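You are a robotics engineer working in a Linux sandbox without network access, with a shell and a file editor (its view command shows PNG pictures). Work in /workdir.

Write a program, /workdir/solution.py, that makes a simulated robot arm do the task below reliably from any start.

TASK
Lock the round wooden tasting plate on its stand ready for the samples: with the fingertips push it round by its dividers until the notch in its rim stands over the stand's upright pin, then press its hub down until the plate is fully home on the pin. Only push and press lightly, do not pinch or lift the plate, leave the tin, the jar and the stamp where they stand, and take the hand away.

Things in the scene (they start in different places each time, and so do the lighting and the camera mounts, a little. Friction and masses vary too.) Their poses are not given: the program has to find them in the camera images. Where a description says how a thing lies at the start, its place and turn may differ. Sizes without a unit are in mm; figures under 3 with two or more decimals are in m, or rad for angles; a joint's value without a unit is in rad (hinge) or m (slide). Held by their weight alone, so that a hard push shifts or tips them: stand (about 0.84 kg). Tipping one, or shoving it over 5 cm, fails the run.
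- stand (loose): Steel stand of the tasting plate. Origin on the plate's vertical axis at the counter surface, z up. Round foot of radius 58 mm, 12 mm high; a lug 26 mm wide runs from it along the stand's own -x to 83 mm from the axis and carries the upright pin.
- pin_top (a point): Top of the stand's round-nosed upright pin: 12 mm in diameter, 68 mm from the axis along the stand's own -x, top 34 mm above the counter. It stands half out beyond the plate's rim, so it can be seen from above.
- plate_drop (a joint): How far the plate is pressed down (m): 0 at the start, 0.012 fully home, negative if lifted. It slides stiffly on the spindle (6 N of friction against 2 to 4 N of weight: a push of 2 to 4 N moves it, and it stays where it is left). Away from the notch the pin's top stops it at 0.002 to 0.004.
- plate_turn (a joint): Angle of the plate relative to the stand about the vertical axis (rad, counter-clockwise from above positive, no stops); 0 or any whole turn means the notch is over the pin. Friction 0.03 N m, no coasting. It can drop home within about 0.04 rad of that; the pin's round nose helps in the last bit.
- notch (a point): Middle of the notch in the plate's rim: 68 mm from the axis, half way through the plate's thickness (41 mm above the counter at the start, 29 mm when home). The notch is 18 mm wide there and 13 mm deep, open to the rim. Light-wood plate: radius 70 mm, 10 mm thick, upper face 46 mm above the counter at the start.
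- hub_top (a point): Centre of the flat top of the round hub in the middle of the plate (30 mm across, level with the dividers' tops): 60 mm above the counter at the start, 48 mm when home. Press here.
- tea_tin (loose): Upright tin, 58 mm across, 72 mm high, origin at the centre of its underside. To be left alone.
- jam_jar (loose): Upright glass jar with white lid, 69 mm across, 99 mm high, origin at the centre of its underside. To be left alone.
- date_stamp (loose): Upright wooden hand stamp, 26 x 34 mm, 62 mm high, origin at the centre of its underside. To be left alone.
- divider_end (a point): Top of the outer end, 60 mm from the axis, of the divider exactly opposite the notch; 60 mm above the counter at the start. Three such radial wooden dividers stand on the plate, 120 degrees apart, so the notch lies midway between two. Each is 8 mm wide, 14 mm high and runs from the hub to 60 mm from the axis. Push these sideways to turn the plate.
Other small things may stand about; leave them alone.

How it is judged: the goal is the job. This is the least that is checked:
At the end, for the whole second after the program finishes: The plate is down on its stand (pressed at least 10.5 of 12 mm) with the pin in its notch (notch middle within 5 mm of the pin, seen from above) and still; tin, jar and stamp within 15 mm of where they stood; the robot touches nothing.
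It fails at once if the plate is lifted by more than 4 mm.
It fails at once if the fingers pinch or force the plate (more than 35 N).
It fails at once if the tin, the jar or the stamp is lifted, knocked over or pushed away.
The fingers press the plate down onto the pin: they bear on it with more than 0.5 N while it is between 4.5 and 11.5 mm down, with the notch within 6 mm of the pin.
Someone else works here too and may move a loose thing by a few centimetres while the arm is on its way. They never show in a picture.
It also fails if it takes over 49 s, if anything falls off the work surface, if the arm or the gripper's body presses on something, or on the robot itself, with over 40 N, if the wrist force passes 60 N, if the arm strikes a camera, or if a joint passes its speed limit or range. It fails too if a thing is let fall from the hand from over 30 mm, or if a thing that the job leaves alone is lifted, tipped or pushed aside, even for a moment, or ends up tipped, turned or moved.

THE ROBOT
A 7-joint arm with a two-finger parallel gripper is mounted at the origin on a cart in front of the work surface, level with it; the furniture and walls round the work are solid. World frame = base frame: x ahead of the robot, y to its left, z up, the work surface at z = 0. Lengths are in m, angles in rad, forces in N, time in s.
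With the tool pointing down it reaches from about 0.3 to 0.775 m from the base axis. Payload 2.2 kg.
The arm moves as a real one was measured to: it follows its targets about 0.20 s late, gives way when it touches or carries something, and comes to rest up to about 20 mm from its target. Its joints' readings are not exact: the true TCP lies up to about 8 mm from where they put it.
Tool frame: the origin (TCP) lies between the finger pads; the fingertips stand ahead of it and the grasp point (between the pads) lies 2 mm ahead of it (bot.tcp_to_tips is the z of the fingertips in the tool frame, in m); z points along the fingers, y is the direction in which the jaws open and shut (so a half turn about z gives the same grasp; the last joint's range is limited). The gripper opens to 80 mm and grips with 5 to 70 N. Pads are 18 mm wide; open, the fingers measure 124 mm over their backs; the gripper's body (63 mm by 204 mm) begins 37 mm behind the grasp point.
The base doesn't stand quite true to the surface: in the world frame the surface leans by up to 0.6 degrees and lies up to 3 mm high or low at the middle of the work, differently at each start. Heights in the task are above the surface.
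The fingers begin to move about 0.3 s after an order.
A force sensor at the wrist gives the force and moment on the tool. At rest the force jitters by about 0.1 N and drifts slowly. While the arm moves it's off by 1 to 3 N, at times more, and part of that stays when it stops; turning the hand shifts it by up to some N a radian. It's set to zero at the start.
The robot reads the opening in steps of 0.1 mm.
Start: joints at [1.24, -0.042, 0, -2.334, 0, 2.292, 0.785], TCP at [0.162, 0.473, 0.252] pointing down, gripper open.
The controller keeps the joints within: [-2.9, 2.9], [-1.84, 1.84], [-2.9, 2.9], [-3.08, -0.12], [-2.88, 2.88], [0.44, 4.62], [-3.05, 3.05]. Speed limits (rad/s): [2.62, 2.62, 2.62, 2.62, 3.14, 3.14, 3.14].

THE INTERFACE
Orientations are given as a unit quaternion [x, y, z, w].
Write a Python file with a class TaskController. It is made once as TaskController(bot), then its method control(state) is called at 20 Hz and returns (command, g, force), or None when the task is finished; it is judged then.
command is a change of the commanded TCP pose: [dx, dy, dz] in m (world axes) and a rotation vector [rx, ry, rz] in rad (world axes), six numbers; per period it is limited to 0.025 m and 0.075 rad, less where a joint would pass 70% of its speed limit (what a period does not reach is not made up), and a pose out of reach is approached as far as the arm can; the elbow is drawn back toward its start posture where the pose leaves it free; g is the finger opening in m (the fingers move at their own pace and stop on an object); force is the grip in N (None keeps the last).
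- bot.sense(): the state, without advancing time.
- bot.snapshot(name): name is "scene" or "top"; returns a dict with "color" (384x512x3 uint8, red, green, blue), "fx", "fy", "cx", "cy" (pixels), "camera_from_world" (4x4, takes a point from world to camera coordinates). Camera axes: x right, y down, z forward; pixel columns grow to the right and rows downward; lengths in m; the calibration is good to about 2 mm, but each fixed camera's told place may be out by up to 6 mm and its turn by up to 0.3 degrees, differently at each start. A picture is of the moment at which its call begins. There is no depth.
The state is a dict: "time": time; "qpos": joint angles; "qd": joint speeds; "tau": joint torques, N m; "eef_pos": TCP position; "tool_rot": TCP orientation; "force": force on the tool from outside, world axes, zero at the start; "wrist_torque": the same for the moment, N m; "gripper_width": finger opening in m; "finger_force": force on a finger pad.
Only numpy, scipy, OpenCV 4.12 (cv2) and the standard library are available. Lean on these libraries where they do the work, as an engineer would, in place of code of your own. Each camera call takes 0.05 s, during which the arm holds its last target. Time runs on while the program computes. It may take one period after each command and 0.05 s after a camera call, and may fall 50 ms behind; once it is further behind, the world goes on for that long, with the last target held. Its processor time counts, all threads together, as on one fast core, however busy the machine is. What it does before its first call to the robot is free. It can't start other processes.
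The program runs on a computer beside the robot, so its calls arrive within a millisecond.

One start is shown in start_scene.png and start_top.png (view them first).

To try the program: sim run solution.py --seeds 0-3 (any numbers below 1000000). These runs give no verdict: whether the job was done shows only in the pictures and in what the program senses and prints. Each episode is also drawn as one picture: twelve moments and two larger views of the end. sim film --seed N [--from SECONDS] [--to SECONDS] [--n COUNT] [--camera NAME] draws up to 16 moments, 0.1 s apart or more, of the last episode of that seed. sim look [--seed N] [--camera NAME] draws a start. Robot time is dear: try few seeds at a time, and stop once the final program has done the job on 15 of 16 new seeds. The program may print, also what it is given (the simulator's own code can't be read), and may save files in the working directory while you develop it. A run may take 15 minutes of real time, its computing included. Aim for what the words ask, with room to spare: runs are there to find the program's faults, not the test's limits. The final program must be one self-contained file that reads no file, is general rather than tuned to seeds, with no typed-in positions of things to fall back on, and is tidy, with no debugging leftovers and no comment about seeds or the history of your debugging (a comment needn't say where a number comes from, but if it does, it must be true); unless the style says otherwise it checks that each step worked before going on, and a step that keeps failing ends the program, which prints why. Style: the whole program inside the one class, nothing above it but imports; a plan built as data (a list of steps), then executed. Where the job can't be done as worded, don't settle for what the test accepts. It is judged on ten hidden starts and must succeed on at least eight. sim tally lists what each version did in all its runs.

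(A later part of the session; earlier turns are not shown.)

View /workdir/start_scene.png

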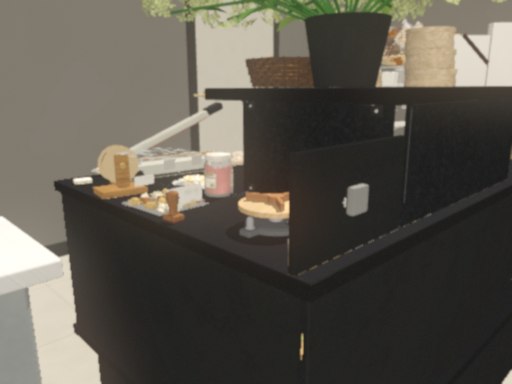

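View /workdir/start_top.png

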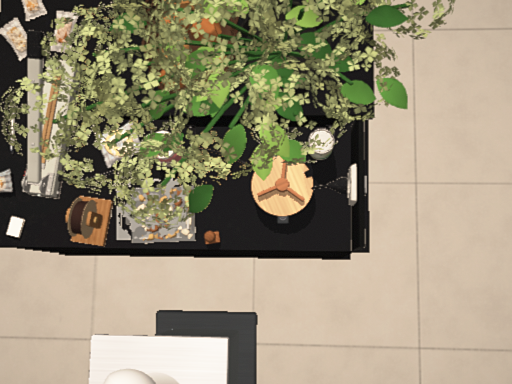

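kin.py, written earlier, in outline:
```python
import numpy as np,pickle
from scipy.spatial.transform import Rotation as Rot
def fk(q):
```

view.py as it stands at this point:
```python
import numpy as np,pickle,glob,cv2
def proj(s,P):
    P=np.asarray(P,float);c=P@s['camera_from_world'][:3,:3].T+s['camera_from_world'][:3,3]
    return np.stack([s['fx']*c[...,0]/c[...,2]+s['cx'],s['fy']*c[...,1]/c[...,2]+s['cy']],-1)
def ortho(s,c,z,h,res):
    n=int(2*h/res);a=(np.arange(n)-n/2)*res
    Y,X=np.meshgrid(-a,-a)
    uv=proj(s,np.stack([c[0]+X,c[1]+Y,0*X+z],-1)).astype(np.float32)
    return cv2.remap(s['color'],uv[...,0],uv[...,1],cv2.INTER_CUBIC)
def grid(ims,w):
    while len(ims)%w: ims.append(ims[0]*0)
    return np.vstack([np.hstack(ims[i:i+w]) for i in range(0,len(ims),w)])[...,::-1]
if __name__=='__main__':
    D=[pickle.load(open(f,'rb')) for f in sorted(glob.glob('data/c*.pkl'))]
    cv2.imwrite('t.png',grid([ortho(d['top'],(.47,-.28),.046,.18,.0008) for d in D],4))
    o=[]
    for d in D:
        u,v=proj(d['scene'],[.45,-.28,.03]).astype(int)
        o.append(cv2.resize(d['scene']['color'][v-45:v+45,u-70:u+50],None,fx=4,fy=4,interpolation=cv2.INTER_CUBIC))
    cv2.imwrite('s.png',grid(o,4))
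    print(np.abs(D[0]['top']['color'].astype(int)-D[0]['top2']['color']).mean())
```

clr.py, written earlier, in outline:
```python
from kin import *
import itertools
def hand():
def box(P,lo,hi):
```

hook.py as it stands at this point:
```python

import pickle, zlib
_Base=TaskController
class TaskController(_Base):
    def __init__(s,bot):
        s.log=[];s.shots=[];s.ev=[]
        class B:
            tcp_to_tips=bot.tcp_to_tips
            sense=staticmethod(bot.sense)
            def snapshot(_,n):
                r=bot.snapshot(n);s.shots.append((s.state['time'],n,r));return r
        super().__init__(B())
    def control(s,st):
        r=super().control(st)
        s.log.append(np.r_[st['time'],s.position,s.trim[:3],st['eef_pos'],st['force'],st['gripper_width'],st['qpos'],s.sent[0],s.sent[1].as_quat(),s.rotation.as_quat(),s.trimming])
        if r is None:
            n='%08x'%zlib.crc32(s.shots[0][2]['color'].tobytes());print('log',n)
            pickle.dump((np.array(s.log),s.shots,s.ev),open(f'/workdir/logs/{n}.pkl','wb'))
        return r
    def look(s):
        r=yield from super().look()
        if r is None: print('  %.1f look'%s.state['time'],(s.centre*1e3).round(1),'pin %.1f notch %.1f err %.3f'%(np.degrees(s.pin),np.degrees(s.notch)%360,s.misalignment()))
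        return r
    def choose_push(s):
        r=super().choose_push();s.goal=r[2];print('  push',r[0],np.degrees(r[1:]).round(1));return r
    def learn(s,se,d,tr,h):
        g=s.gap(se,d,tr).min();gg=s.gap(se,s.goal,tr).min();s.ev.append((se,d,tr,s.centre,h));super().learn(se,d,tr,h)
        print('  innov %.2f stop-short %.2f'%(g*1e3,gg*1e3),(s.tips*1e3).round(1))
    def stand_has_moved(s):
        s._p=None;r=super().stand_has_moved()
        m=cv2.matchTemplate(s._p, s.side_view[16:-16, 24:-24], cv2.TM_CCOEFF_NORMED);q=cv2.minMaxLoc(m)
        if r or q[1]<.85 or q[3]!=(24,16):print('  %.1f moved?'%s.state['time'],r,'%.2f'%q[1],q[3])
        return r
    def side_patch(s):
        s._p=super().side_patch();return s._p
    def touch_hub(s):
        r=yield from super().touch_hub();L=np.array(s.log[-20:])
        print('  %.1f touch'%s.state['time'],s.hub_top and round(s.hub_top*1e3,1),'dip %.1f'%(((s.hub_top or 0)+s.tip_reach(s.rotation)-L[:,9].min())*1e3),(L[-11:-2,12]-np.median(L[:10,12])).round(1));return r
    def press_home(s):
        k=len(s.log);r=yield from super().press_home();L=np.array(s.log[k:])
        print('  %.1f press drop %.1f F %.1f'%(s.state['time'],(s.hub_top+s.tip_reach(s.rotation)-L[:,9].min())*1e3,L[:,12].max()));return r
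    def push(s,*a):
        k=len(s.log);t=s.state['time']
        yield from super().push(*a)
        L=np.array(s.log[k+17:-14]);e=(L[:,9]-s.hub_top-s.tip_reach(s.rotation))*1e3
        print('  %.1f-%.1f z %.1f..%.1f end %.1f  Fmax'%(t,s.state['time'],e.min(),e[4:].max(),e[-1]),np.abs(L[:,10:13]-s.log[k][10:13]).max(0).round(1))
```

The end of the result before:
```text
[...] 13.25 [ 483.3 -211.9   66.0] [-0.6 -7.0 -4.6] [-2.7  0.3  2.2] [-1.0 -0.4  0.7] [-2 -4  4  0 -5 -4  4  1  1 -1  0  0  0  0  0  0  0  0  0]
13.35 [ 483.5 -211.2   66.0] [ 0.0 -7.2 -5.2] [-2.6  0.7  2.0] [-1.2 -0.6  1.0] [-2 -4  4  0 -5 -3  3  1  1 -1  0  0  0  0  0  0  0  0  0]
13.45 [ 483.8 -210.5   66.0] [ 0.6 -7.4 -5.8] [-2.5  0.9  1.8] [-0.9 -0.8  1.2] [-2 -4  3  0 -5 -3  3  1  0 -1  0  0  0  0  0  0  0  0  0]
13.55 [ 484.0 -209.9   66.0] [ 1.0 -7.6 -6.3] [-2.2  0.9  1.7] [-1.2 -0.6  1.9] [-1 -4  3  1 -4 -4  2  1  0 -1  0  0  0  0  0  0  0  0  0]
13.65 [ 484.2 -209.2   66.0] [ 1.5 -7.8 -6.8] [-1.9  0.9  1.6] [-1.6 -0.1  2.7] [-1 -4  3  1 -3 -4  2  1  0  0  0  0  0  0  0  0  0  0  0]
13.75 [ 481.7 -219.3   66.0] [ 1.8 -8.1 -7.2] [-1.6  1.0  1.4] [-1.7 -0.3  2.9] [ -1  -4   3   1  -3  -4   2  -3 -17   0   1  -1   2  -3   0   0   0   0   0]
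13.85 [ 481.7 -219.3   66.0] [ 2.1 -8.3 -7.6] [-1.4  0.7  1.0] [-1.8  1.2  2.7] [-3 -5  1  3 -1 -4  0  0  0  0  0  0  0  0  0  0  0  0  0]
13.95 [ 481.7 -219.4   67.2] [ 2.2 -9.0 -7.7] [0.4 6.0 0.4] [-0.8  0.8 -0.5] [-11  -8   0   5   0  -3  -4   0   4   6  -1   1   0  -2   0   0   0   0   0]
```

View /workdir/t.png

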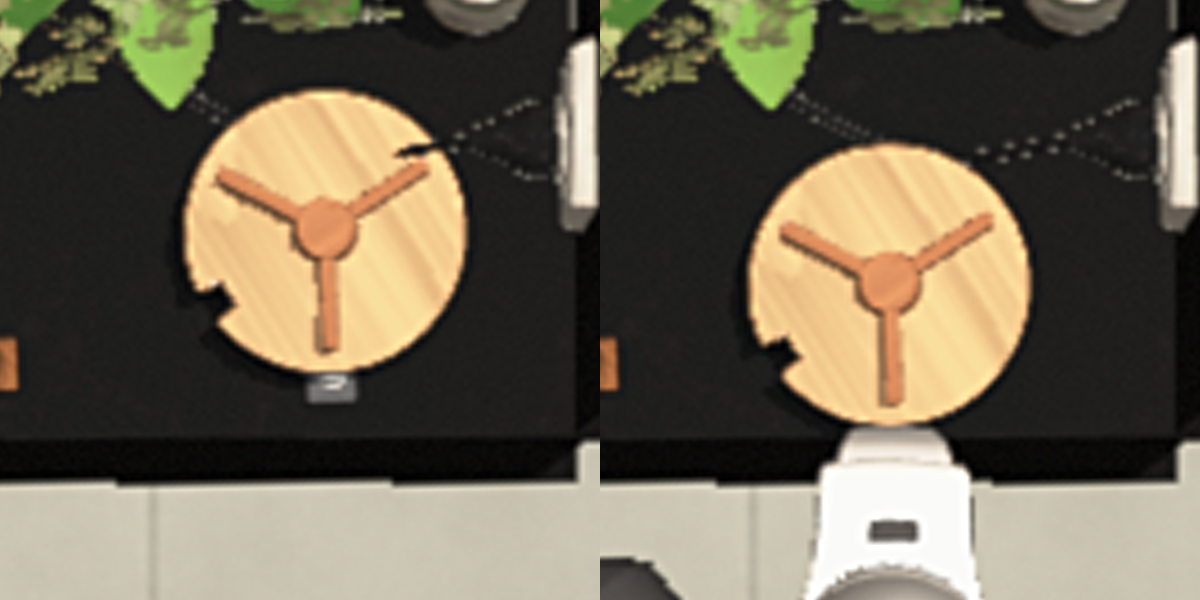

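```bash
cd /workdir; sim film --seed 32 --from 15.6 --to 18.6 --n 12;  sim film --seed 32 --from 15.6 --to 18.6 --n 12 --camera top; python3 -c "
import cv2,glob,numpy as np,os
f=sorted(glob.glob('pics/part_*_32.png'),key=os.path.getmtime)[-2:];o=[]
for n,(x,y,w,h) in zip(f,((60,20,150,130),(50,60,150,130))):
    im=cv2.imread(n);print(im.shape)
    t=[cv2.resize(im[r*225+y:r*225+y+h,c*300+x:c*300+x+w],None,fx=2,fy=2,interpolation=2) for r in range(3) for c in range(4)]
    o+=[np.hstack(t[:6]),np.hstack(t[6:])]
cv2.imwrite('t.png',np.vstack(o))"
```

View /workdir/t.png

```text
picture: /workdir/pics/part_2_32.png
picture: /workdir/pics/part_3_32.png
(675, 1200, 3)
(675, 1200, 3)
```

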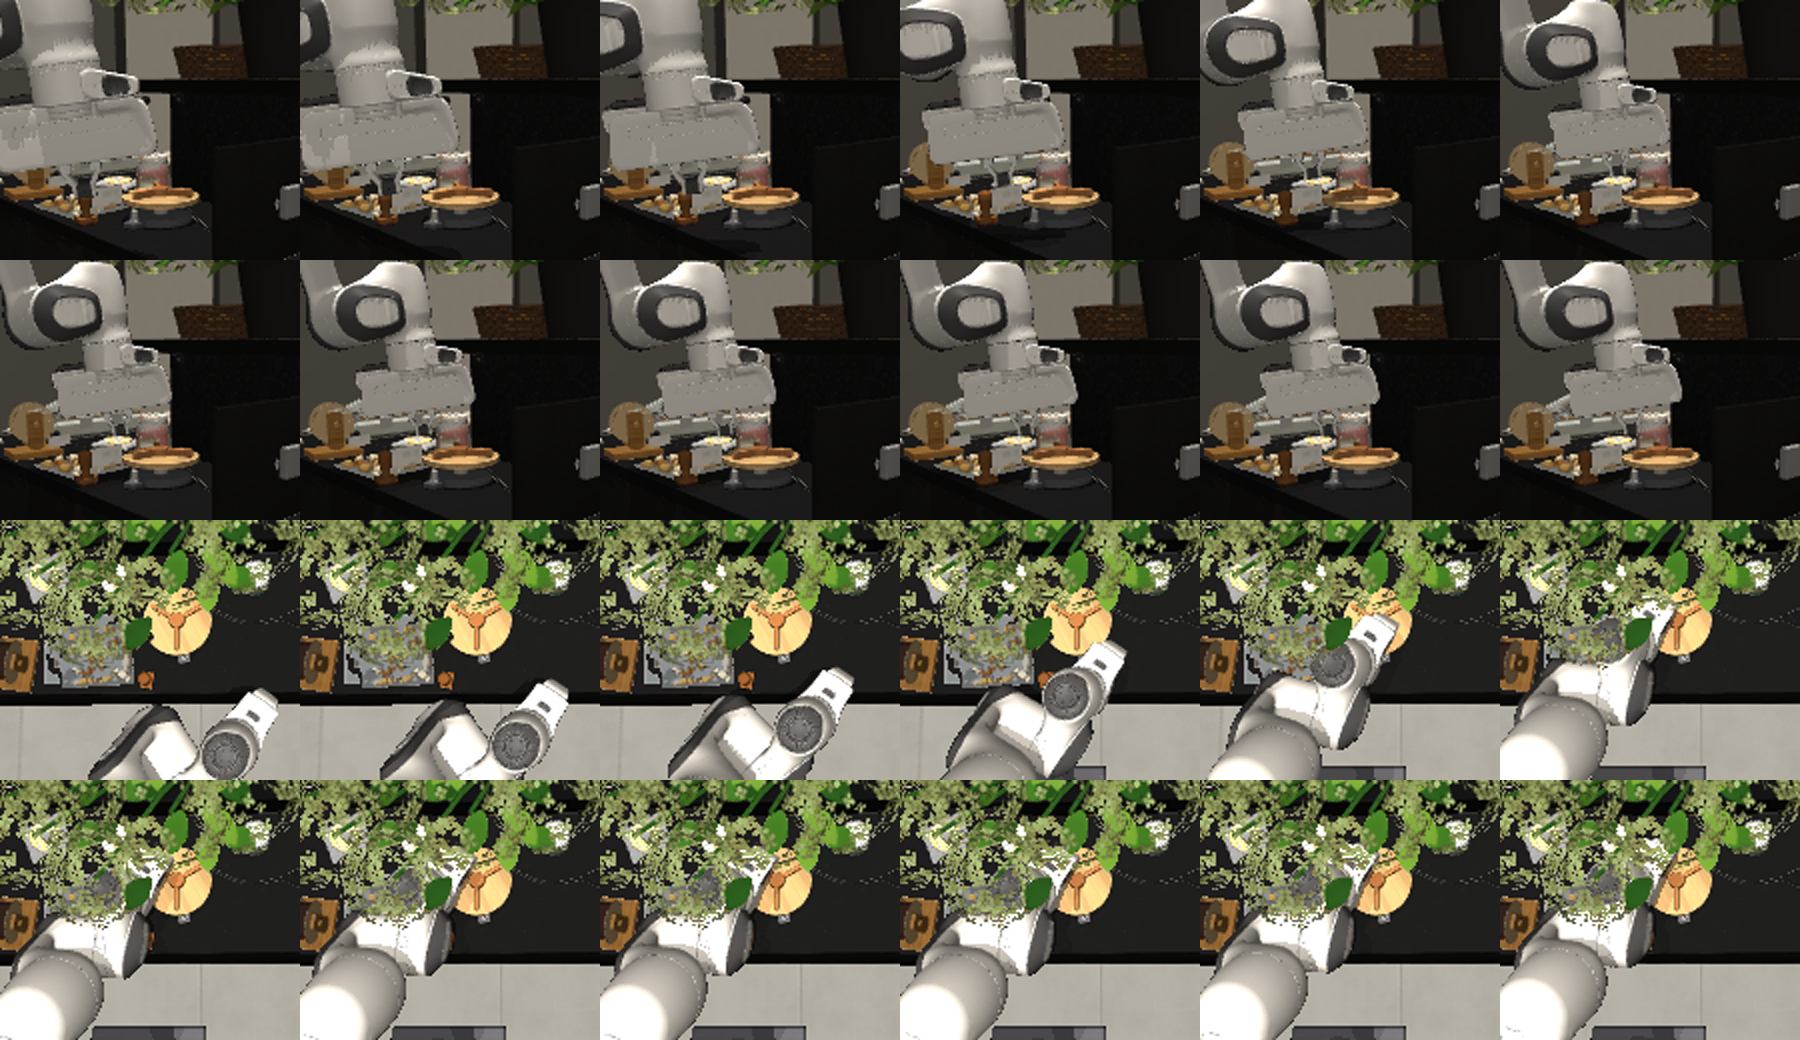

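```bash
cd /workdir; python3 - <<'E'
h=open('hook.py').read()
h=h.replace("        L=np.array(s.log[k+17:-14]);","        if len(s.log)-k<37: print('  short push');return\n        L=np.array(s.log[k+17:-14]);").replace("s.trimming])","s.trimming,st['wrist_torque']])")
open('hook.py','w').write(h)
E
cat solution.py hook.py | sed 's/r=super().control(st)/r=super().control(st) if st["time"]<18.6 else None/' > dev.py && sim run dev.py --seeds 32 | tail -5; python3 -c "
from kin import *
import glob,os
f=max(glob.glob('logs/*.pkl'),key=os.path.getmtime);L=pickle.load(open(f,'rb'))[0]
for l in L[::2]:
    if l[0]>15.8 or 7<l[0]<8.4:print('%.2f'%l[0],(l[1:4]*1e3).round(),(l[7:10]*1e3).round(),l[10:13],l[33:36],l[14:21],fk(l[14:21])[3][4])
"
```

```text
    turn: the notch is still 68.8 degrees from the pin
      push 1.0 [179.7 244.7]
    log f9007f8f
seed 32 drawn, picture: /workdir/pics/film_54_32.png
1 run
7.05 [ 503.00 -164.00   83.00] [ 503.00 -167.00   86.00] [-1.11  0.41 -0.14] [0.08 0.27 0.01] [-0.04  0.37 -0.24 -2.40  0.25  2.94 -0.84] [ 0.39 -0.11  0.27]
7.15 [ 503.00 -164.00   82.00] [ 503.00 -165.00   85.00] [-0.53  0.19 -0.38] [0.09 0.26 0.01] [-0.04  0.37 -0.23 -2.40  0.24  2.94 -0.84] [ 0.39 -0.11  0.27]
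7.25 [ 503.00 -164.00   82.00] [ 504.00 -164.00   85.00] [-0.53 -0.02 -0.21] [0.09 0.26 0.01] [-0.05  0.37 -0.22 -2.40  0.24  2.94 -0.83] [ 0.39 -0.11  0.27]
7.35 [ 503.00 -164.00   81.00] [ 504.00 -164.00   85.00] [-0.77  0.12  0.24] [0.08 0.27 0.01] [-0.06  0.37 -0.22 -2.40  0.23  2.95 -0.82] [ 0.39 -0.11  0.27]
7.45 [ 503.00 -164.00   80.00] [ 504.00 -164.00   84.00] [-1.06 -0.01  0.30] [0.08 0.26 0.01] [-0.06  0.37 -0.21 -2.40  0.22  2.95 -0.82] [ 0.39 -0.11  0.27]
7.55 [ 503.00 -164.00   80.00] [ 504.00 -164.00   83.00] [-0.69 -0.22 -0.12] [0.08 0.26 0.00] [-0.07  0.37 -0.20 -2.40  0.22  2.95 -0.81] [ 0.39 -0.11  0.27]
7.65 [ 503.00 -164.00   79.00] [ 504.00 -164.00   82.00] [-0.75 -0.04 -0.59] [0.07 0.26 0.02] [-0.08  0.37 -0.20 -2.40  0.21  2.96 -0.81] [ 0.39 -0.11  0.27]
7.75 [ 503.00 -164.00   78.00] [ 504.00 -165.00   80.00] [-0.28 -0.02  0.00] [0.08 0.27 0.02] [-0.09  0.38 -0.19 -2.40  0.21  2.96 -0.80] [ 0.39 -0.11  0.27]
7.85 [ 503.00 -164.00   78.00] [ 504.00 -165.00   79.00] [-0.53  0.32  0.10] [0.08 0.26 0.01] [-0.09  0.38 -0.18 -2.41  0.20  2.97 -0.80] [ 0.39 -0.11  0.27]
7.95 [ 503.00 -164.00   77.00] [ 504.00 -165.00   78.00] [-0.38  0.40  1.59] [ 0.12  0.27 -0.00] [-0.10  0.38 -0.18 -2.41  0.19  2.97 -0.79] [ 0.39 -0.11  0.27]
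8.05 [ 503.00 -164.00   96.00] [ 504.00 -165.00   78.00] [-1.80  0.54  2.87] [0.13 0.46 0.00] [-0.11  0.38 -0.17 -2.41  0.19  2.97 -0.79] [ 0.39 -0.11  0.26]
8.15 [ 503.00 -164.00   96.00] [ 504.00 -165.00   79.00] [-1.38  0.48 -0.93] [0.11 0.33 0.01] [-0.11  0.38 -0.17 -2.41  0.17  2.98 -0.78] [ 0.39 -0.11  0.27]
8.25 [ 503.00 -164.00   96.00] [ 506.00 -165.00   84.00] [-0.82  0.34 -0.43] [0.08 0.26 0.01] [-0.11  0.37 -0.17 -2.41  0.15  2.97 -0.76] [ 0.39 -0.11  0.27]
8.35 [ 500.00 -164.00   96.00] [ 507.00 -164.00   91.00] [-1.38 -0.05  0.44] [0.10 0.27 0.02] [-0.11  0.35 -0.18 -2.41  0.14  2.97 -0.75] [ 0.39 -0.11  0.28]
15.90 [ 308.00 -264.00  107.00] [ 280.00 -285.00  113.00] [-1.45  0.07  1.14] [0.02 0.21 0.00] [-0.69  0.02 -0.09 -2.80  0.15  2.95 -1.11] [ 0.20 -0.20  0.31]
16.00 [ 324.00 -249.00  106.00] [ 290.00 -274.00  110.00] [-0.97 -0.90 -0.74] [0.02 0.18 0.01] [-0.67  0.03 -0.07 -2.80  0.13  2.95 -1.06] [ 0.21 -0.19  0.31]
16.10 [ 341.00 -232.00  104.00] [ 301.00 -260.00  107.00] [-0.80 -1.56  0.04] [0.05 0.21 0.01] [-0.65  0.04 -0.05 -2.80  0.10  2.96 -0.99] [ 0.22 -0.18  0.30]
16.20 [ 359.00 -215.00  103.00] [ 315.00 -244.00  104.00] [-0.59 -1.77 -1.11] [0.07 0.21 0.01] [-0.62  0.05 -0.04 -2.80  0.06  2.97 -0.91] [ 0.23 -0.17  0.30]
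16.30 [ 377.00 -198.00  101.00] [ 332.00 -229.00  103.00] [-1.55 -2.13 -0.50] [0.06 0.19 0.02] [-0.57  0.06 -0.03 -2.79  0.01  2.97 -0.81] [ 0.24 -0.16  0.30]
16.40 [ 395.00 -182.00  100.00] [ 350.00 -213.00  104.00] [-1.41 -1.08  1.99] [0.07 0.15 0.01] [-0.53  0.07 -0.02 -2.77 -0.03  2.97 -0.72] [ 0.25 -0.15  0.30]
16.50 [ 411.00 -166.00   98.00] [ 369.00 -197.00  104.00] [-0.39 -0.64  1.17] [0.07 0.16 0.01] [-0.48  0.09 -0.02 -2.75 -0.08  2.97 -0.63] [ 0.27 -0.14  0.30]
16.60 [ 426.00 -152.00   97.00] [ 387.00 -180.00  103.00] [-0.78 -0.13  0.26] [0.10 0.16 0.02] [-0.43  0.11 -0.02 -2.73 -0.11  2.97 -0.54] [ 0.28 -0.13  0.30]
16.70 [ 439.00 -140.00   96.00] [ 403.00 -163.00  101.00] [-0.84 -0.25 -1.74] [0.13 0.18 0.02] [-0.38  0.13 -0.02 -2.70 -0.13  2.97 -0.47] [ 0.29 -0.12  0.29]
16.80 [ 448.00 -130.00   95.00] [ 417.00 -147.00   99.00] [-1.13  0.20  0.90] [0.11 0.18 0.03] [-0.34  0.15 -0.02 -2.67 -0.15  2.96 -0.41] [ 0.31 -0.11  0.29]
16.90 [ 455.00 -124.00   95.00] [ 430.00 -134.00   97.00] [-0.89  1.38 -1.83] [0.12 0.16 0.04] [-0.30  0.18 -0.02 -2.64 -0.16  2.95 -0.36] [ 0.32 -0.11  0.29]
17.00 [ 457.00 -122.00   95.00] [ 441.00 -124.00   95.00] [-1.33 -0.26 -0.68] [0.12 0.14 0.03] [-0.27  0.19 -0.02 -2.62 -0.17  2.95 -0.32] [ 0.33 -0.10  0.29]
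17.10 [ 457.00 -122.00   95.00] [ 449.00 -116.00   94.00] [-0.01  1.23  1.15] [0.15 0.12 0.04] [-0.25  0.21 -0.02 -2.60 -0.17  2.94 -0.30] [ 0.34 -0.09  0.29]
17.20 [ 457.00 -122.00   95.00] [ 454.00 -114.00   94.00] [-0.90  1.07  0.52] [0.16 0.19 0.03] [-0.24  0.22 -0.02 -2.59 -0.17  2.93 -0.29] [ 0.34 -0.09  0.29]
17.30 [ 457.00 -122.00   95.00] [ 456.00 -115.00   94.00] [-1.65  0.48  0.97] [0.20 0.31 0.01] [-0.24  0.22 -0.02 -2.58 -0.17  2.93 -0.29] [ 0.34 -0.09  0.29]
17.40 [ 457.00 -122.00   95.00] [ 457.00 -117.00   94.00] [-1.56  0.18  1.01] [0.17 0.25 0.01] [-0.24  0.22 -0.02 -2.57 -0.17  2.93 -0.29] [ 0.35 -0.09  0.29]
17.50 [ 457.00 -122.00   94.00] [ 457.00 -119.00   94.00] [-0.85  0.76  0.46] [0.14 0.23 0.01] [-0.24  0.23 -0.02 -2.57 -0.17  2.92 -0.29] [ 0.35 -0.09  0.29]
17.65 [ 457.00 -122.00   92.00] [ 458.00 -121.00   94.00] [-1.14  0.14  0.98] [0.15 0.23 0.01] [-0.24  0.23 -0.03 -2.57 -0.17  2.92 -0.29] [ 0.35 -0.10  0.29]
17.75 [ 457.00 -122.00   88.00] [ 458.00 -122.00   94.00] [-1.06  0.27  1.64] [0.20 0.30 0.01] [-0.24  0.23 -0.03 -2.57 -0.17  2.92 -0.29] [ 0.35 -0.10  0.29]
17.85 [ 457.00 -122.00   83.00] [ 458.00 -123.00   94.00] [-1.66  1.15  3.80] [ 0.41  0.48 -0.02] [-0.24  0.23 -0.03 -2.56 -0.17  2.92 -0.29] [ 0.35 -0.10  0.29]
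17.95 [ 457.00 -122.00   83.00] [ 458.00 -124.00   94.00] [-1.61  2.12  7.75] [ 0.73  0.77 -0.05] [-0.24  0.23 -0.03 -2.56 -0.17  2.92 -0.29] [ 0.35 -0.10  0.29]
18.05 [ 469.00 -121.00   83.00] [ 458.00 -125.00   94.00] [-1.99  2.37 10.05] [ 0.89  0.90 -0.07] [-0.24  0.23 -0.04 -2.56 -0.17  2.92 -0.29] [ 0.35 -0.10  0.29]
18.15 [ 469.00 -121.00   83.00] [ 459.00 -125.00   94.00] [-4.60  0.92 12.74] [0.67 1.53 0.13] [-0.24  0.23 -0.04 -2.56 -0.17  2.92 -0.29] [ 0.35 -0.10  0.29]
18.25 [ 469.00 -120.00   83.00] [ 461.00 -125.00   94.00] [-4.89  0.78 15.41] [0.73 1.72 0.18] [-0.24  0.24 -0.04 -2.55 -0.17  2.92 -0.29] [ 0.35 -0.10  0.29]
18.35 [ 470.00 -120.00   86.00] [ 465.00 -124.00   94.00] [-5.47 -0.55 17.35] [0.81 1.95 0.21] [-0.23  0.24 -0.04 -2.54 -0.17  2.92 -0.29] [ 0.35 -0.10  0.29]
18.45 [ 471.00 -120.00   91.00] [ 467.00 -124.00   95.00] [-3.58 -0.09 12.06] [0.51 1.39 0.14] [-0.23  0.24 -0.04 -2.54 -0.17  2.92 -0.29] [ 0.36 -0.10  0.29]
18.55 [ 472.00 -119.00   94.00] [ 471.00 -124.00   95.00] [-3.14 -0.72  9.18] [0.40 1.16 0.14] [-0.23  0.25 -0.04 -2.53 -0.17  2.92 -0.28] [ 0.36 -0.10  0.29]
```

```bash
cd /workdir; cat > idn4.py <<'E'
from kin import *
import glob
from scipy.linalg import null_space
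A=[];b=[];sp=[];dd=[]
for f in glob.glob('logs/????????.pkl'):
    L=pickle.load(open(f,'rb'))[0]
    if L[-1,0]<10:continue
    t=np.arange(0,L[-1,0],.05);M=np.array([np.interp(t,L[:,0],L[:,i]) for i in range(14,21)]).T;qd=np.gradient(M,.05,axis=0)
    for i in range(10,len(t)-1,2):
        n=null_space(fk(M[i])[2])[:,0];A.append(n*(q0-M[i]));b.append(n@qd[i]);sp.append(np.linalg.norm(qd[i]))
A,b,sp=map(np.array,(A,b,sp));np.set_printoptions(precision=3)
for nm,m in(('all',sp>-1),('slow',sp<.3),('fast',sp>.6)):
    x=np.linalg.lstsq(A[m],b[m])[0];print(nm,x,(A[m]@x-b[m]).std(),b[m].std());g=A[m].sum(1);k=g@b[m]/(g@g);print(k,(k*g-b[m]).std())
g=A.sum(1);s=np.sign(g)
for lo,hi in zip([0,.05,.1,.2,.3,.5,.8],[.05,.1,.2,.3,.5,.8,3]):
    m=(abs(g)>lo)&(abs(g)<hi);print(lo,m.sum(),(b*s)[m].mean(),(b*s)[m].std(),(b*s)[m&(sp<.3)].mean())
E
python3 idn4.py
```

```text
all [ 0.049  0.052  0.433  1.382  0.500 -0.117  0.034] 0.0684421806738227 0.15137499447020292
0.10471558945888552 0.1340141081773406
slow [0.002 0.406 0.400 0.845 0.350 0.153 0.031] 0.02799898680201752 0.0931064450891432
0.12205090686799645 0.07520941727701579
fast [ 0.090 -0.446  0.503  4.439  0.460 -1.456 -0.033] 0.09078184033603201 0.1817063384157059
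0.03732288482183351 0.17481462533172848
0 259 -0.0023300272151795076 0.17281569472476355 0.045337438785762504
0.05 182 0.011192454066373637 0.1907092564271769 0.03864321611645903
0.1 328 -0.0467632637609541 0.17022985180175723 0.07402818483864818
0.2 218 -0.024796831824517297 0.17133772028683056 0.013658690668462344
0.3 640 0.020668453086268267 0.12239879570056718 0.0396388456604843
0.5 932 0.05677663848324446 0.10397509410942438 0.0763561394761995
0.8 610 0.13285960955798515 0.1195694524523319 0.12748441023695523
```

```bash
cd /workdir; cat > idn5.py <<'E'
from kin import *
from scipy.optimize import least_squares
from multiprocessing import Pool
def step2(q,p,R,w):
    a,Ra,J,_=fk(q);Jp=np.linalg.pinv(J);n=q+(np.eye(7)-Jp@J)@(w*(q0-q))
    for _ in range(2):
        a,Ra,J,_=fk(n);n=n+np.linalg.pinv(J)@np.r_[p-a,Rot.from_matrix(R@Ra.T).as_rotvec()]
    return n
def load(n):
    L=pickle.load(open(f'logs/{n}.pkl','rb'))[0];t=np.arange(0,L[-1,0],.05);idx=np.searchsorted(L[:,0],t+1e-6)-1
    return L,idx,np.array([np.interp(t,L[:,0],L[:,i]) for i in range(14,21)]).T
def qcmd(L,w):
    q=q0.copy();p0=fk(q0)[0];R0=fk(q0)[1];Ra=Rot.from_quat(L[0,28:32]).as_matrix();Q=[]
    for l in L:
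        q=step2(q,l[21:24]-L[0,7:10]+p0,Rot.from_quat(l[24:28]).as_matrix()@Ra.T@R0,w);Q.append(q)
    return np.array(Q)
def f(a):
    m,k=a;o=[]
    for n in('3028e017','2ba9a9e4','f9007f8f'):
        L,idx,M=load(n);Q=qcmd(L,k*np.array(m))[idx];o.append(np.sqrt(((Q[:-5]-M[5:])**2).mean()))
    return a,np.array(o)*1e3
if __name__=='__main__':
  with Pool(4) as P:
    for r in P.map(f,[(m,k) for m in([0,1,1,1,1,1,0],[0,0,1,0,1,0,0],[0,0,1,0,0,0,0],[0,1,1,1,1,1,1],[0,1,1,1,0,0,0]) for k in(.015,.025,.04)]):print(r)
E
OMP_NUM_THREADS=1 python3 idn5.py
```

```text
(([0, 1, 1, 1, 1, 1, 0], 0.015), array([ 45.80,  46.64, 116.81]))
(([0, 1, 1, 1, 1, 1, 0], 0.025), array([41.51, 39.36, 37.41]))
(([0, 1, 1, 1, 1, 1, 0], 0.04), array([1231.67, 1321.03,   88.26]))
(([0, 0, 1, 0, 1, 0, 0], 0.015), array([ 77.05,  96.90, 109.65]))
(([0, 0, 1, 0, 1, 0, 0], 0.025), array([102.63, 127.74,  35.08]))
(([0, 0, 1, 0, 1, 0, 0], 0.04), array([1235.96, 1328.78,   88.30]))
(([0, 0, 1, 0, 0, 0, 0], 0.015), array([ 494.74,  684.33, 1133.07]))
(([0, 0, 1, 0, 0, 0, 0], 0.025), array([680.41, 976.15, 135.22]))
(([0, 0, 1, 0, 0, 0, 0], 0.04), array([ 865.88, 1284.11,   50.13]))
(([0, 1, 1, 1, 1, 1, 1], 0.015), array([ 119.73,  160.62, 1063.53]))
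(([0, 1, 1, 1, 1, 1, 1], 0.025), array([130.04, 169.76, 223.57]))
(([0, 1, 1, 1, 1, 1, 1], 0.04), array([138.40, 176.02, 276.07]))
(([0, 1, 1, 1, 0, 0, 0], 0.015), array([ 152.12,  191.21, 1074.87]))
(([0, 1, 1, 1, 0, 0, 0], 0.025), array([171.23, 209.79, 111.89]))
(([0, 1, 1, 1, 0, 0, 0], 0.04), array([192.18, 229.14,  51.23]))
```

```bash
cd /workdir; cat > idn6.py <<'E'
from idn5 import *
def fkv(Q):
    T=np.tile(np.eye(4),Q.shape[:-1]+(1,1))
    for j,(a,d,s) in enumerate(DH):
        ca,sa,c,sn=np.cos(s*np.pi/2),np.sin(s*np.pi/2),np.cos(Q[...,j]),np.sin(Q[...,j]);z=0*c
        T=T@np.moveaxis(np.array([[c,-sn,z,a+z],[sn*ca,c*ca,z-sa,z-d*sa],[sn*sa,c*sa,z+ca,z+d*ca],[z,z,z,z+1]]),(0,1),(-2,-1))
    return np.concatenate([T[...,:3,3]+T[...,:3,2]*.2104,T[...,:3,2]*.1,T[...,:3,0]*.03],-1)
def adv(q,v,u,c,tau,m,h=.025):
    f=u-q+m*v/h;v=(f-np.clip(f,-c,c))/(m/h+tau+h);return q+h*v,v
def simv(U,P):
    c,tau,m,d,b=P[:,:7]*1e-3,P[:,7:14],P[:,14:21],P[:,21:22],P[:,22:29]*1e-3
    U=np.vstack([U[:1]]*6+[U]).repeat(2,0);q=np.tile(U[0],(len(P),1));v=0*q;o=[];i0=np.floor(d[:,0]).astype(int);fr=d-np.floor(d)
    for i in range(12,len(U)):
        if i%2==0:o.append(q)
        q,v=adv(q,v,U[i-i0]*(1-fr)+U[i-i0-1]*fr+b,c,tau,m)
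    return np.array(o)
if __name__=='__main__':
  for ns in(('3028e017','5f8091c2'),('f9007f8f',),('2ba9a9e4',)):
    D=[]
    for n in ns:
        L,idx,M=load(n);ok=(np.abs(L[idx,12])<2.5)&(np.arange(len(M))>120)&(M[:,3]>-2.65);ok[-110:]=False if n!='f9007f8f' else ok[-110:];ok[-20:]=False
        D.append((qcmd(L,.025*np.array([0,1,1,1,1,1,0]))[idx],fkv(M),ok))
    p0=np.r_[6.7,16,6.4,10,15,8,17,[.15]*7,[.008]*7,2.5,[0]*7];sc=np.r_[[4]*7,[.05]*7,[.01]*7,1,[10]*7]
    def R(P):return np.hstack([((fkv(simv(U,P)[ok])-X[ok,None])*1e3).transpose(1,0,2).reshape(len(P),-1) for U,X,ok in D]+[(P-p0)/sc*3])
    def jac(p):
        r=R(np.vstack([p,p+np.diag(sc*.02)]));return ((r[1:]-r[0])/(sc*.02)[:,None]).T
    r=least_squares(lambda p:R(p[None])[0],p0,jac,x_scale=sc,bounds=(np.r_[[0]*22,[-50]*7],np.r_[[50]*21,9,[50]*7]),max_nfev=25)
    np.set_printoptions(precision=3);print(ns,r.x[:7],r.x[7:14],r.x[14:21],r.x[21:],r.fun[:-29].reshape(-1,9).std(0),sep='\n')
E
time OMP_NUM_THREADS=1 python3 idn6.py
```

```text
('3028e017', '5f8091c2')
[ 7.883 18.461  4.022 11.763 10.248  8.339 17.781]
[0.123 0.179 0.152 0.158 0.196 0.211 0.125]
[0.007 0.017 0.003 0.003 0.014 0.018 0.005]
[ 3.752  1.175 -8.556 -4.414 -2.310 -7.589 -9.523  3.821]
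[1.456 1.655 1.285 0.372 0.333 0.064 0.102 0.169 0.117]
('f9007f8f',)
[ 4.637 14.223  3.944 16.985 16.445 11.564 16.604]
[0.096 0.213 0.120 0.166 0.164 0.160 0.142]
[0.012 0.005 0.009 0.012 0.004 0.024 0.009]
[ 3.414  2.257 13.916  6.254  2.959 -3.926 -5.299  3.090]
[1.493 0.959 1.533 0.546 0.401 0.104 0.036 0.133 0.155]
('2ba9a9e4',)
[ 5.425 19.109  3.453 15.049 16.562  0.350 15.715]
[0.128 0.171 0.158 0.147 0.113 0.233 0.117]
[0.007 0.008 0.004 0.004 0.002 0.010 0.004]
[ 3.955  2.676 -8.397 -5.382 -1.120 -6.678 -4.732  3.812]
[1.693 1.776 1.216 0.584 0.516 0.131 0.110 0.173 0.189]

real	0m5.126s
user	0m5.023s
sys	0m0.088s
```

```bash
cd /workdir; cat > v7.py <<'E'
from view import *
D=[pickle.load(open(f,'rb')) for f in sorted(glob.glob('data/*.pkl'))]
def avg(cam,f,fn):
    o=[]
    for d in D:
        uv=proj(d[cam],f).astype(np.float32);o.append(cv2.remap(d[cam]['color'],uv[...,0],uv[...,1],2))
    return ((fn(o)/255)**.6*255).astype(np.uint8)
def g(im):
    im=im.copy();im[::100,::4]=(255,0,0);im[::4,::100]=(255,0,0);return im
a=np.arange(600)*.0005;U,V=np.meshgrid(a,a)
ims=[g(avg('top',np.stack([.6-V,.15-U,0*U+.01],-1),fn)) for fn in(lambda o:np.mean(o,0),lambda o:o[1],lambda o:o[6])]
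ims+=[g(avg('scene',np.stack([.25+U,0*U-.065,.2-V],-1),fn)) for fn in(lambda o:np.mean(o,0),lambda o:o[1],lambda o:o[6])]
cv2.imwrite('t.png',grid(ims,3))
E
python3 v7.py
```

View /workdir/t.png

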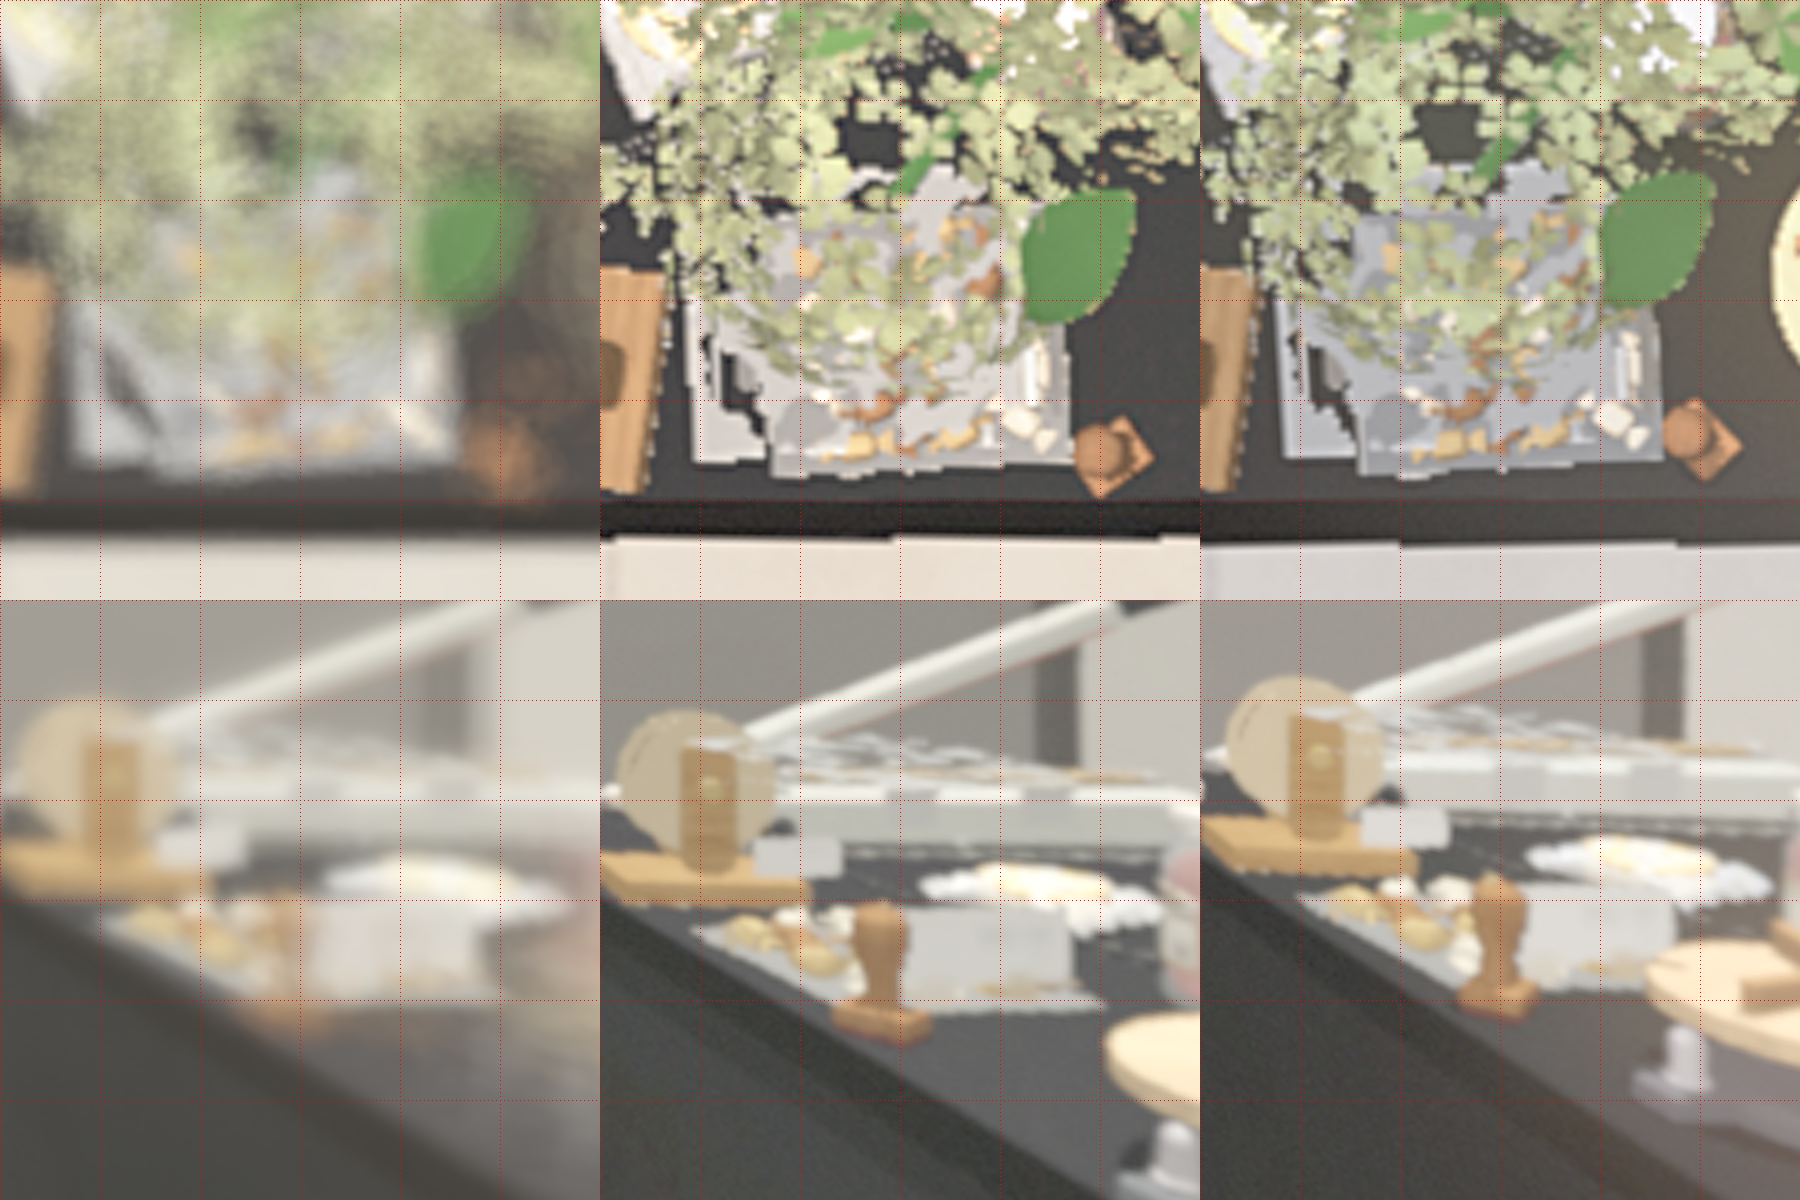

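```bash
cd /workdir; cat > c4.py <<'E'
from clr import *
from multiprocessing import Pool
H2=H*[1,-1,1];H2=np.vstack([H2,[(.05*np.cos(a),.05*np.sin(a),-h) for a in np.arange(12)*np.pi/6 for h in(.17,.19)]])
OB['cover']=([.36,-.08,0],[.52,.11,.115])
def cl(c,R,T):
    P=(np.array(T)[:,None]+R.apply(H2)).reshape(-1,3);r={k:box(P,*b) for k,b in OB.items()};r['plug']+=.008
    r['jar']=min(np.maximum(np.hypot(P[:,0]-x,P[:,1]-y)-.035,P[:,2]-.099).min() for x in(.555,.59) for y in(-.125,-.1,-.07,-.02) if np.hypot(x-c[0],y-c[1])>.125)
    k=min(r,key=r.get);return round(r[k]*1e3),k
arc=lambda c,a,b:[(c[0]+.051*np.cos(t),c[1]+.051*np.sin(t),z) for t in np.radians(np.linspace(a,b,9)) for z in(.051,.078)]
def f(c):
    o=[]
    for t in(4,8):
        o.append(max((cl(c,RW(y,t),arc(c,a,a+160)),y,a) for y in range(-40,21,10) for a in range(60,181,15)))
    return c,o,max((cl(c,RW(y,t),[(c[0]+.006,c[1],z) for z in(.048,.08)]),y,t) for y in(-20,-10,0) for t in(4,8,12))
if __name__=='__main__':
  with Pool(4) as P:
    for r in P.map(f,[(x,y) for x in(.43,.47,.5,.53) for y in(-.16,-.18,-.2,-.23,-.27,-.31)]):print(r)
E
OMP_NUM_THREADS=1 python3 c4.py
python3 - <<'E'
from view import *
D=[pickle.load(open(f,'rb')) for f in sorted(glob.glob('data/*.pkl'))]
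a=np.arange(600)*.0005;U,V=np.meshgrid(a,a);o=[]
for z in(0,.24):
    S=[cv2.remap(d['top']['color'],*np.moveaxis(np.float32(proj(d['top'],np.stack([.75-V,-.18-U,0*U+z],-1))),-1,0),1).mean(2) for d in D];S=[s/np.median(s[450:520,350:450]) for s in S]
    im=np.uint8(np.clip(np.percentile(S,20,axis=0)*170,0,255));im[::100,::4]=255;o.append(im)
cv2.imwrite('t.png',np.hstack(o))
E
```

View /workdir/t.png

```text
((0.43, -0.16), [((22, 'jar'), -20, 165), ((20, 'stamp'), -20, 165)], ((13, 'jar'), -20, 8))
((0.43, -0.18), [((30, 'tin'), 0, 150), ((27, 'stamp'), 0, 150)], ((25, 'stamp'), -20, 4))
((0.43, -0.2), [((30, 'tin'), -10, 135), ((28, 'stamp'), 10, 150)], ((25, 'stamp'), -10, 4))
((0.43, -0.23), [((30, 'tin'), 0, 135), ((32, 'tin'), 20, 135)], ((37, 'stamp'), 0, 12))
((0.43, -0.27), [((32, 'tin'), 0, 90), ((37, 'tin'), 10, 105)], ((39, 'tin'), 0, 12))
((0.43, -0.31), [((28, 'tin'), 20, 60), ((32, 'tin'), 20, 60)], ((39, 'tin'), 0, 12))
((0.47, -0.16), [((26, 'wall'), -20, 180), ((22, 'stamp'), 0, 150)], ((20, 'cover'), -20, 4))
((0.47, -0.18), [((28, 'tin'), -30, 180), ((23, 'stamp'), 0, 150)], ((25, 'stamp'), -20, 4))
((0.47, -0.2), [((27, 'tin'), -20, 150), ((23, 'stamp'), 0, 150)], ((25, 'stamp'), -10, 4))
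((0.47, -0.23), [((27, 'tin'), -10, 135), ((23, 'shelf'), 0, 150)], ((30, 'tin'), 0, 12))
((0.47, -0.27), [((30, 'tin'), 0, 90), ((32, 'tin'), 0, 105)], ((30, 'tin'), 0, 12))
((0.47, -0.31), [((22, 'plug'), 20, 60), ((23, 'plug'), 20, 60)], ((30, 'tin'), 0, 12))
((0.5, -0.16), [((14, 'wall'), 0, 150), ((18, 'wall'), 0, 150)], ((25, 'stamp'), 0, 4))
((0.5, -0.18), [((20, 'jar'), 0, 135), ((20, 'stamp'), 0, 135)], ((25, 'stamp'), 0, 4))
((0.5, -0.2), [((22, 'wall'), -10, 135), ((20, 'stamp'), -10, 135)], ((26, 'shelf'), 0, 4))
((0.5, -0.23), [((26, 'cover'), -30, 105), ((20, 'stamp'), -10, 135)], ((23, 'tin'), 0, 4))
((0.5, -0.27), [((27, 'tin'), 0, 90), ((26, 'shelf'), 0, 105)], ((23, 'tin'), 0, 4))
((0.5, -0.31), [((12, 'plug'), 20, 60), ((13, 'plug'), 10, 60)], ((23, 'tin'), 0, 4))
((0.53, -0.16), [((4, 'cover'), 0, 120), ((4, 'cover'), 0, 120)], ((14, 'wall'), 0, 8))
((0.53, -0.18), [((6, 'jar'), -10, 105), ((8, 'wall'), -10, 120)], ((14, 'wall'), 0, 8))
((0.53, -0.2), [((18, 'wall'), -10, 105), ((19, 'jar'), -10, 105)], ((14, 'wall'), 0, 8))
((0.53, -0.23), [((21, 'wall'), -30, 105), ((20, 'stamp'), -20, 105)], ((14, 'wall'), 0, 8))
((0.53, -0.27), [((22, 'tin'), -40, 105), ((22, 'wall'), -10, 105)], ((14, 'wall'), 0, 8))
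((0.53, -0.31), [((5, 'plug'), -20, 90), ((7, 'wall'), -30, 75)], ((14, 'wall'), 0, 8))
```

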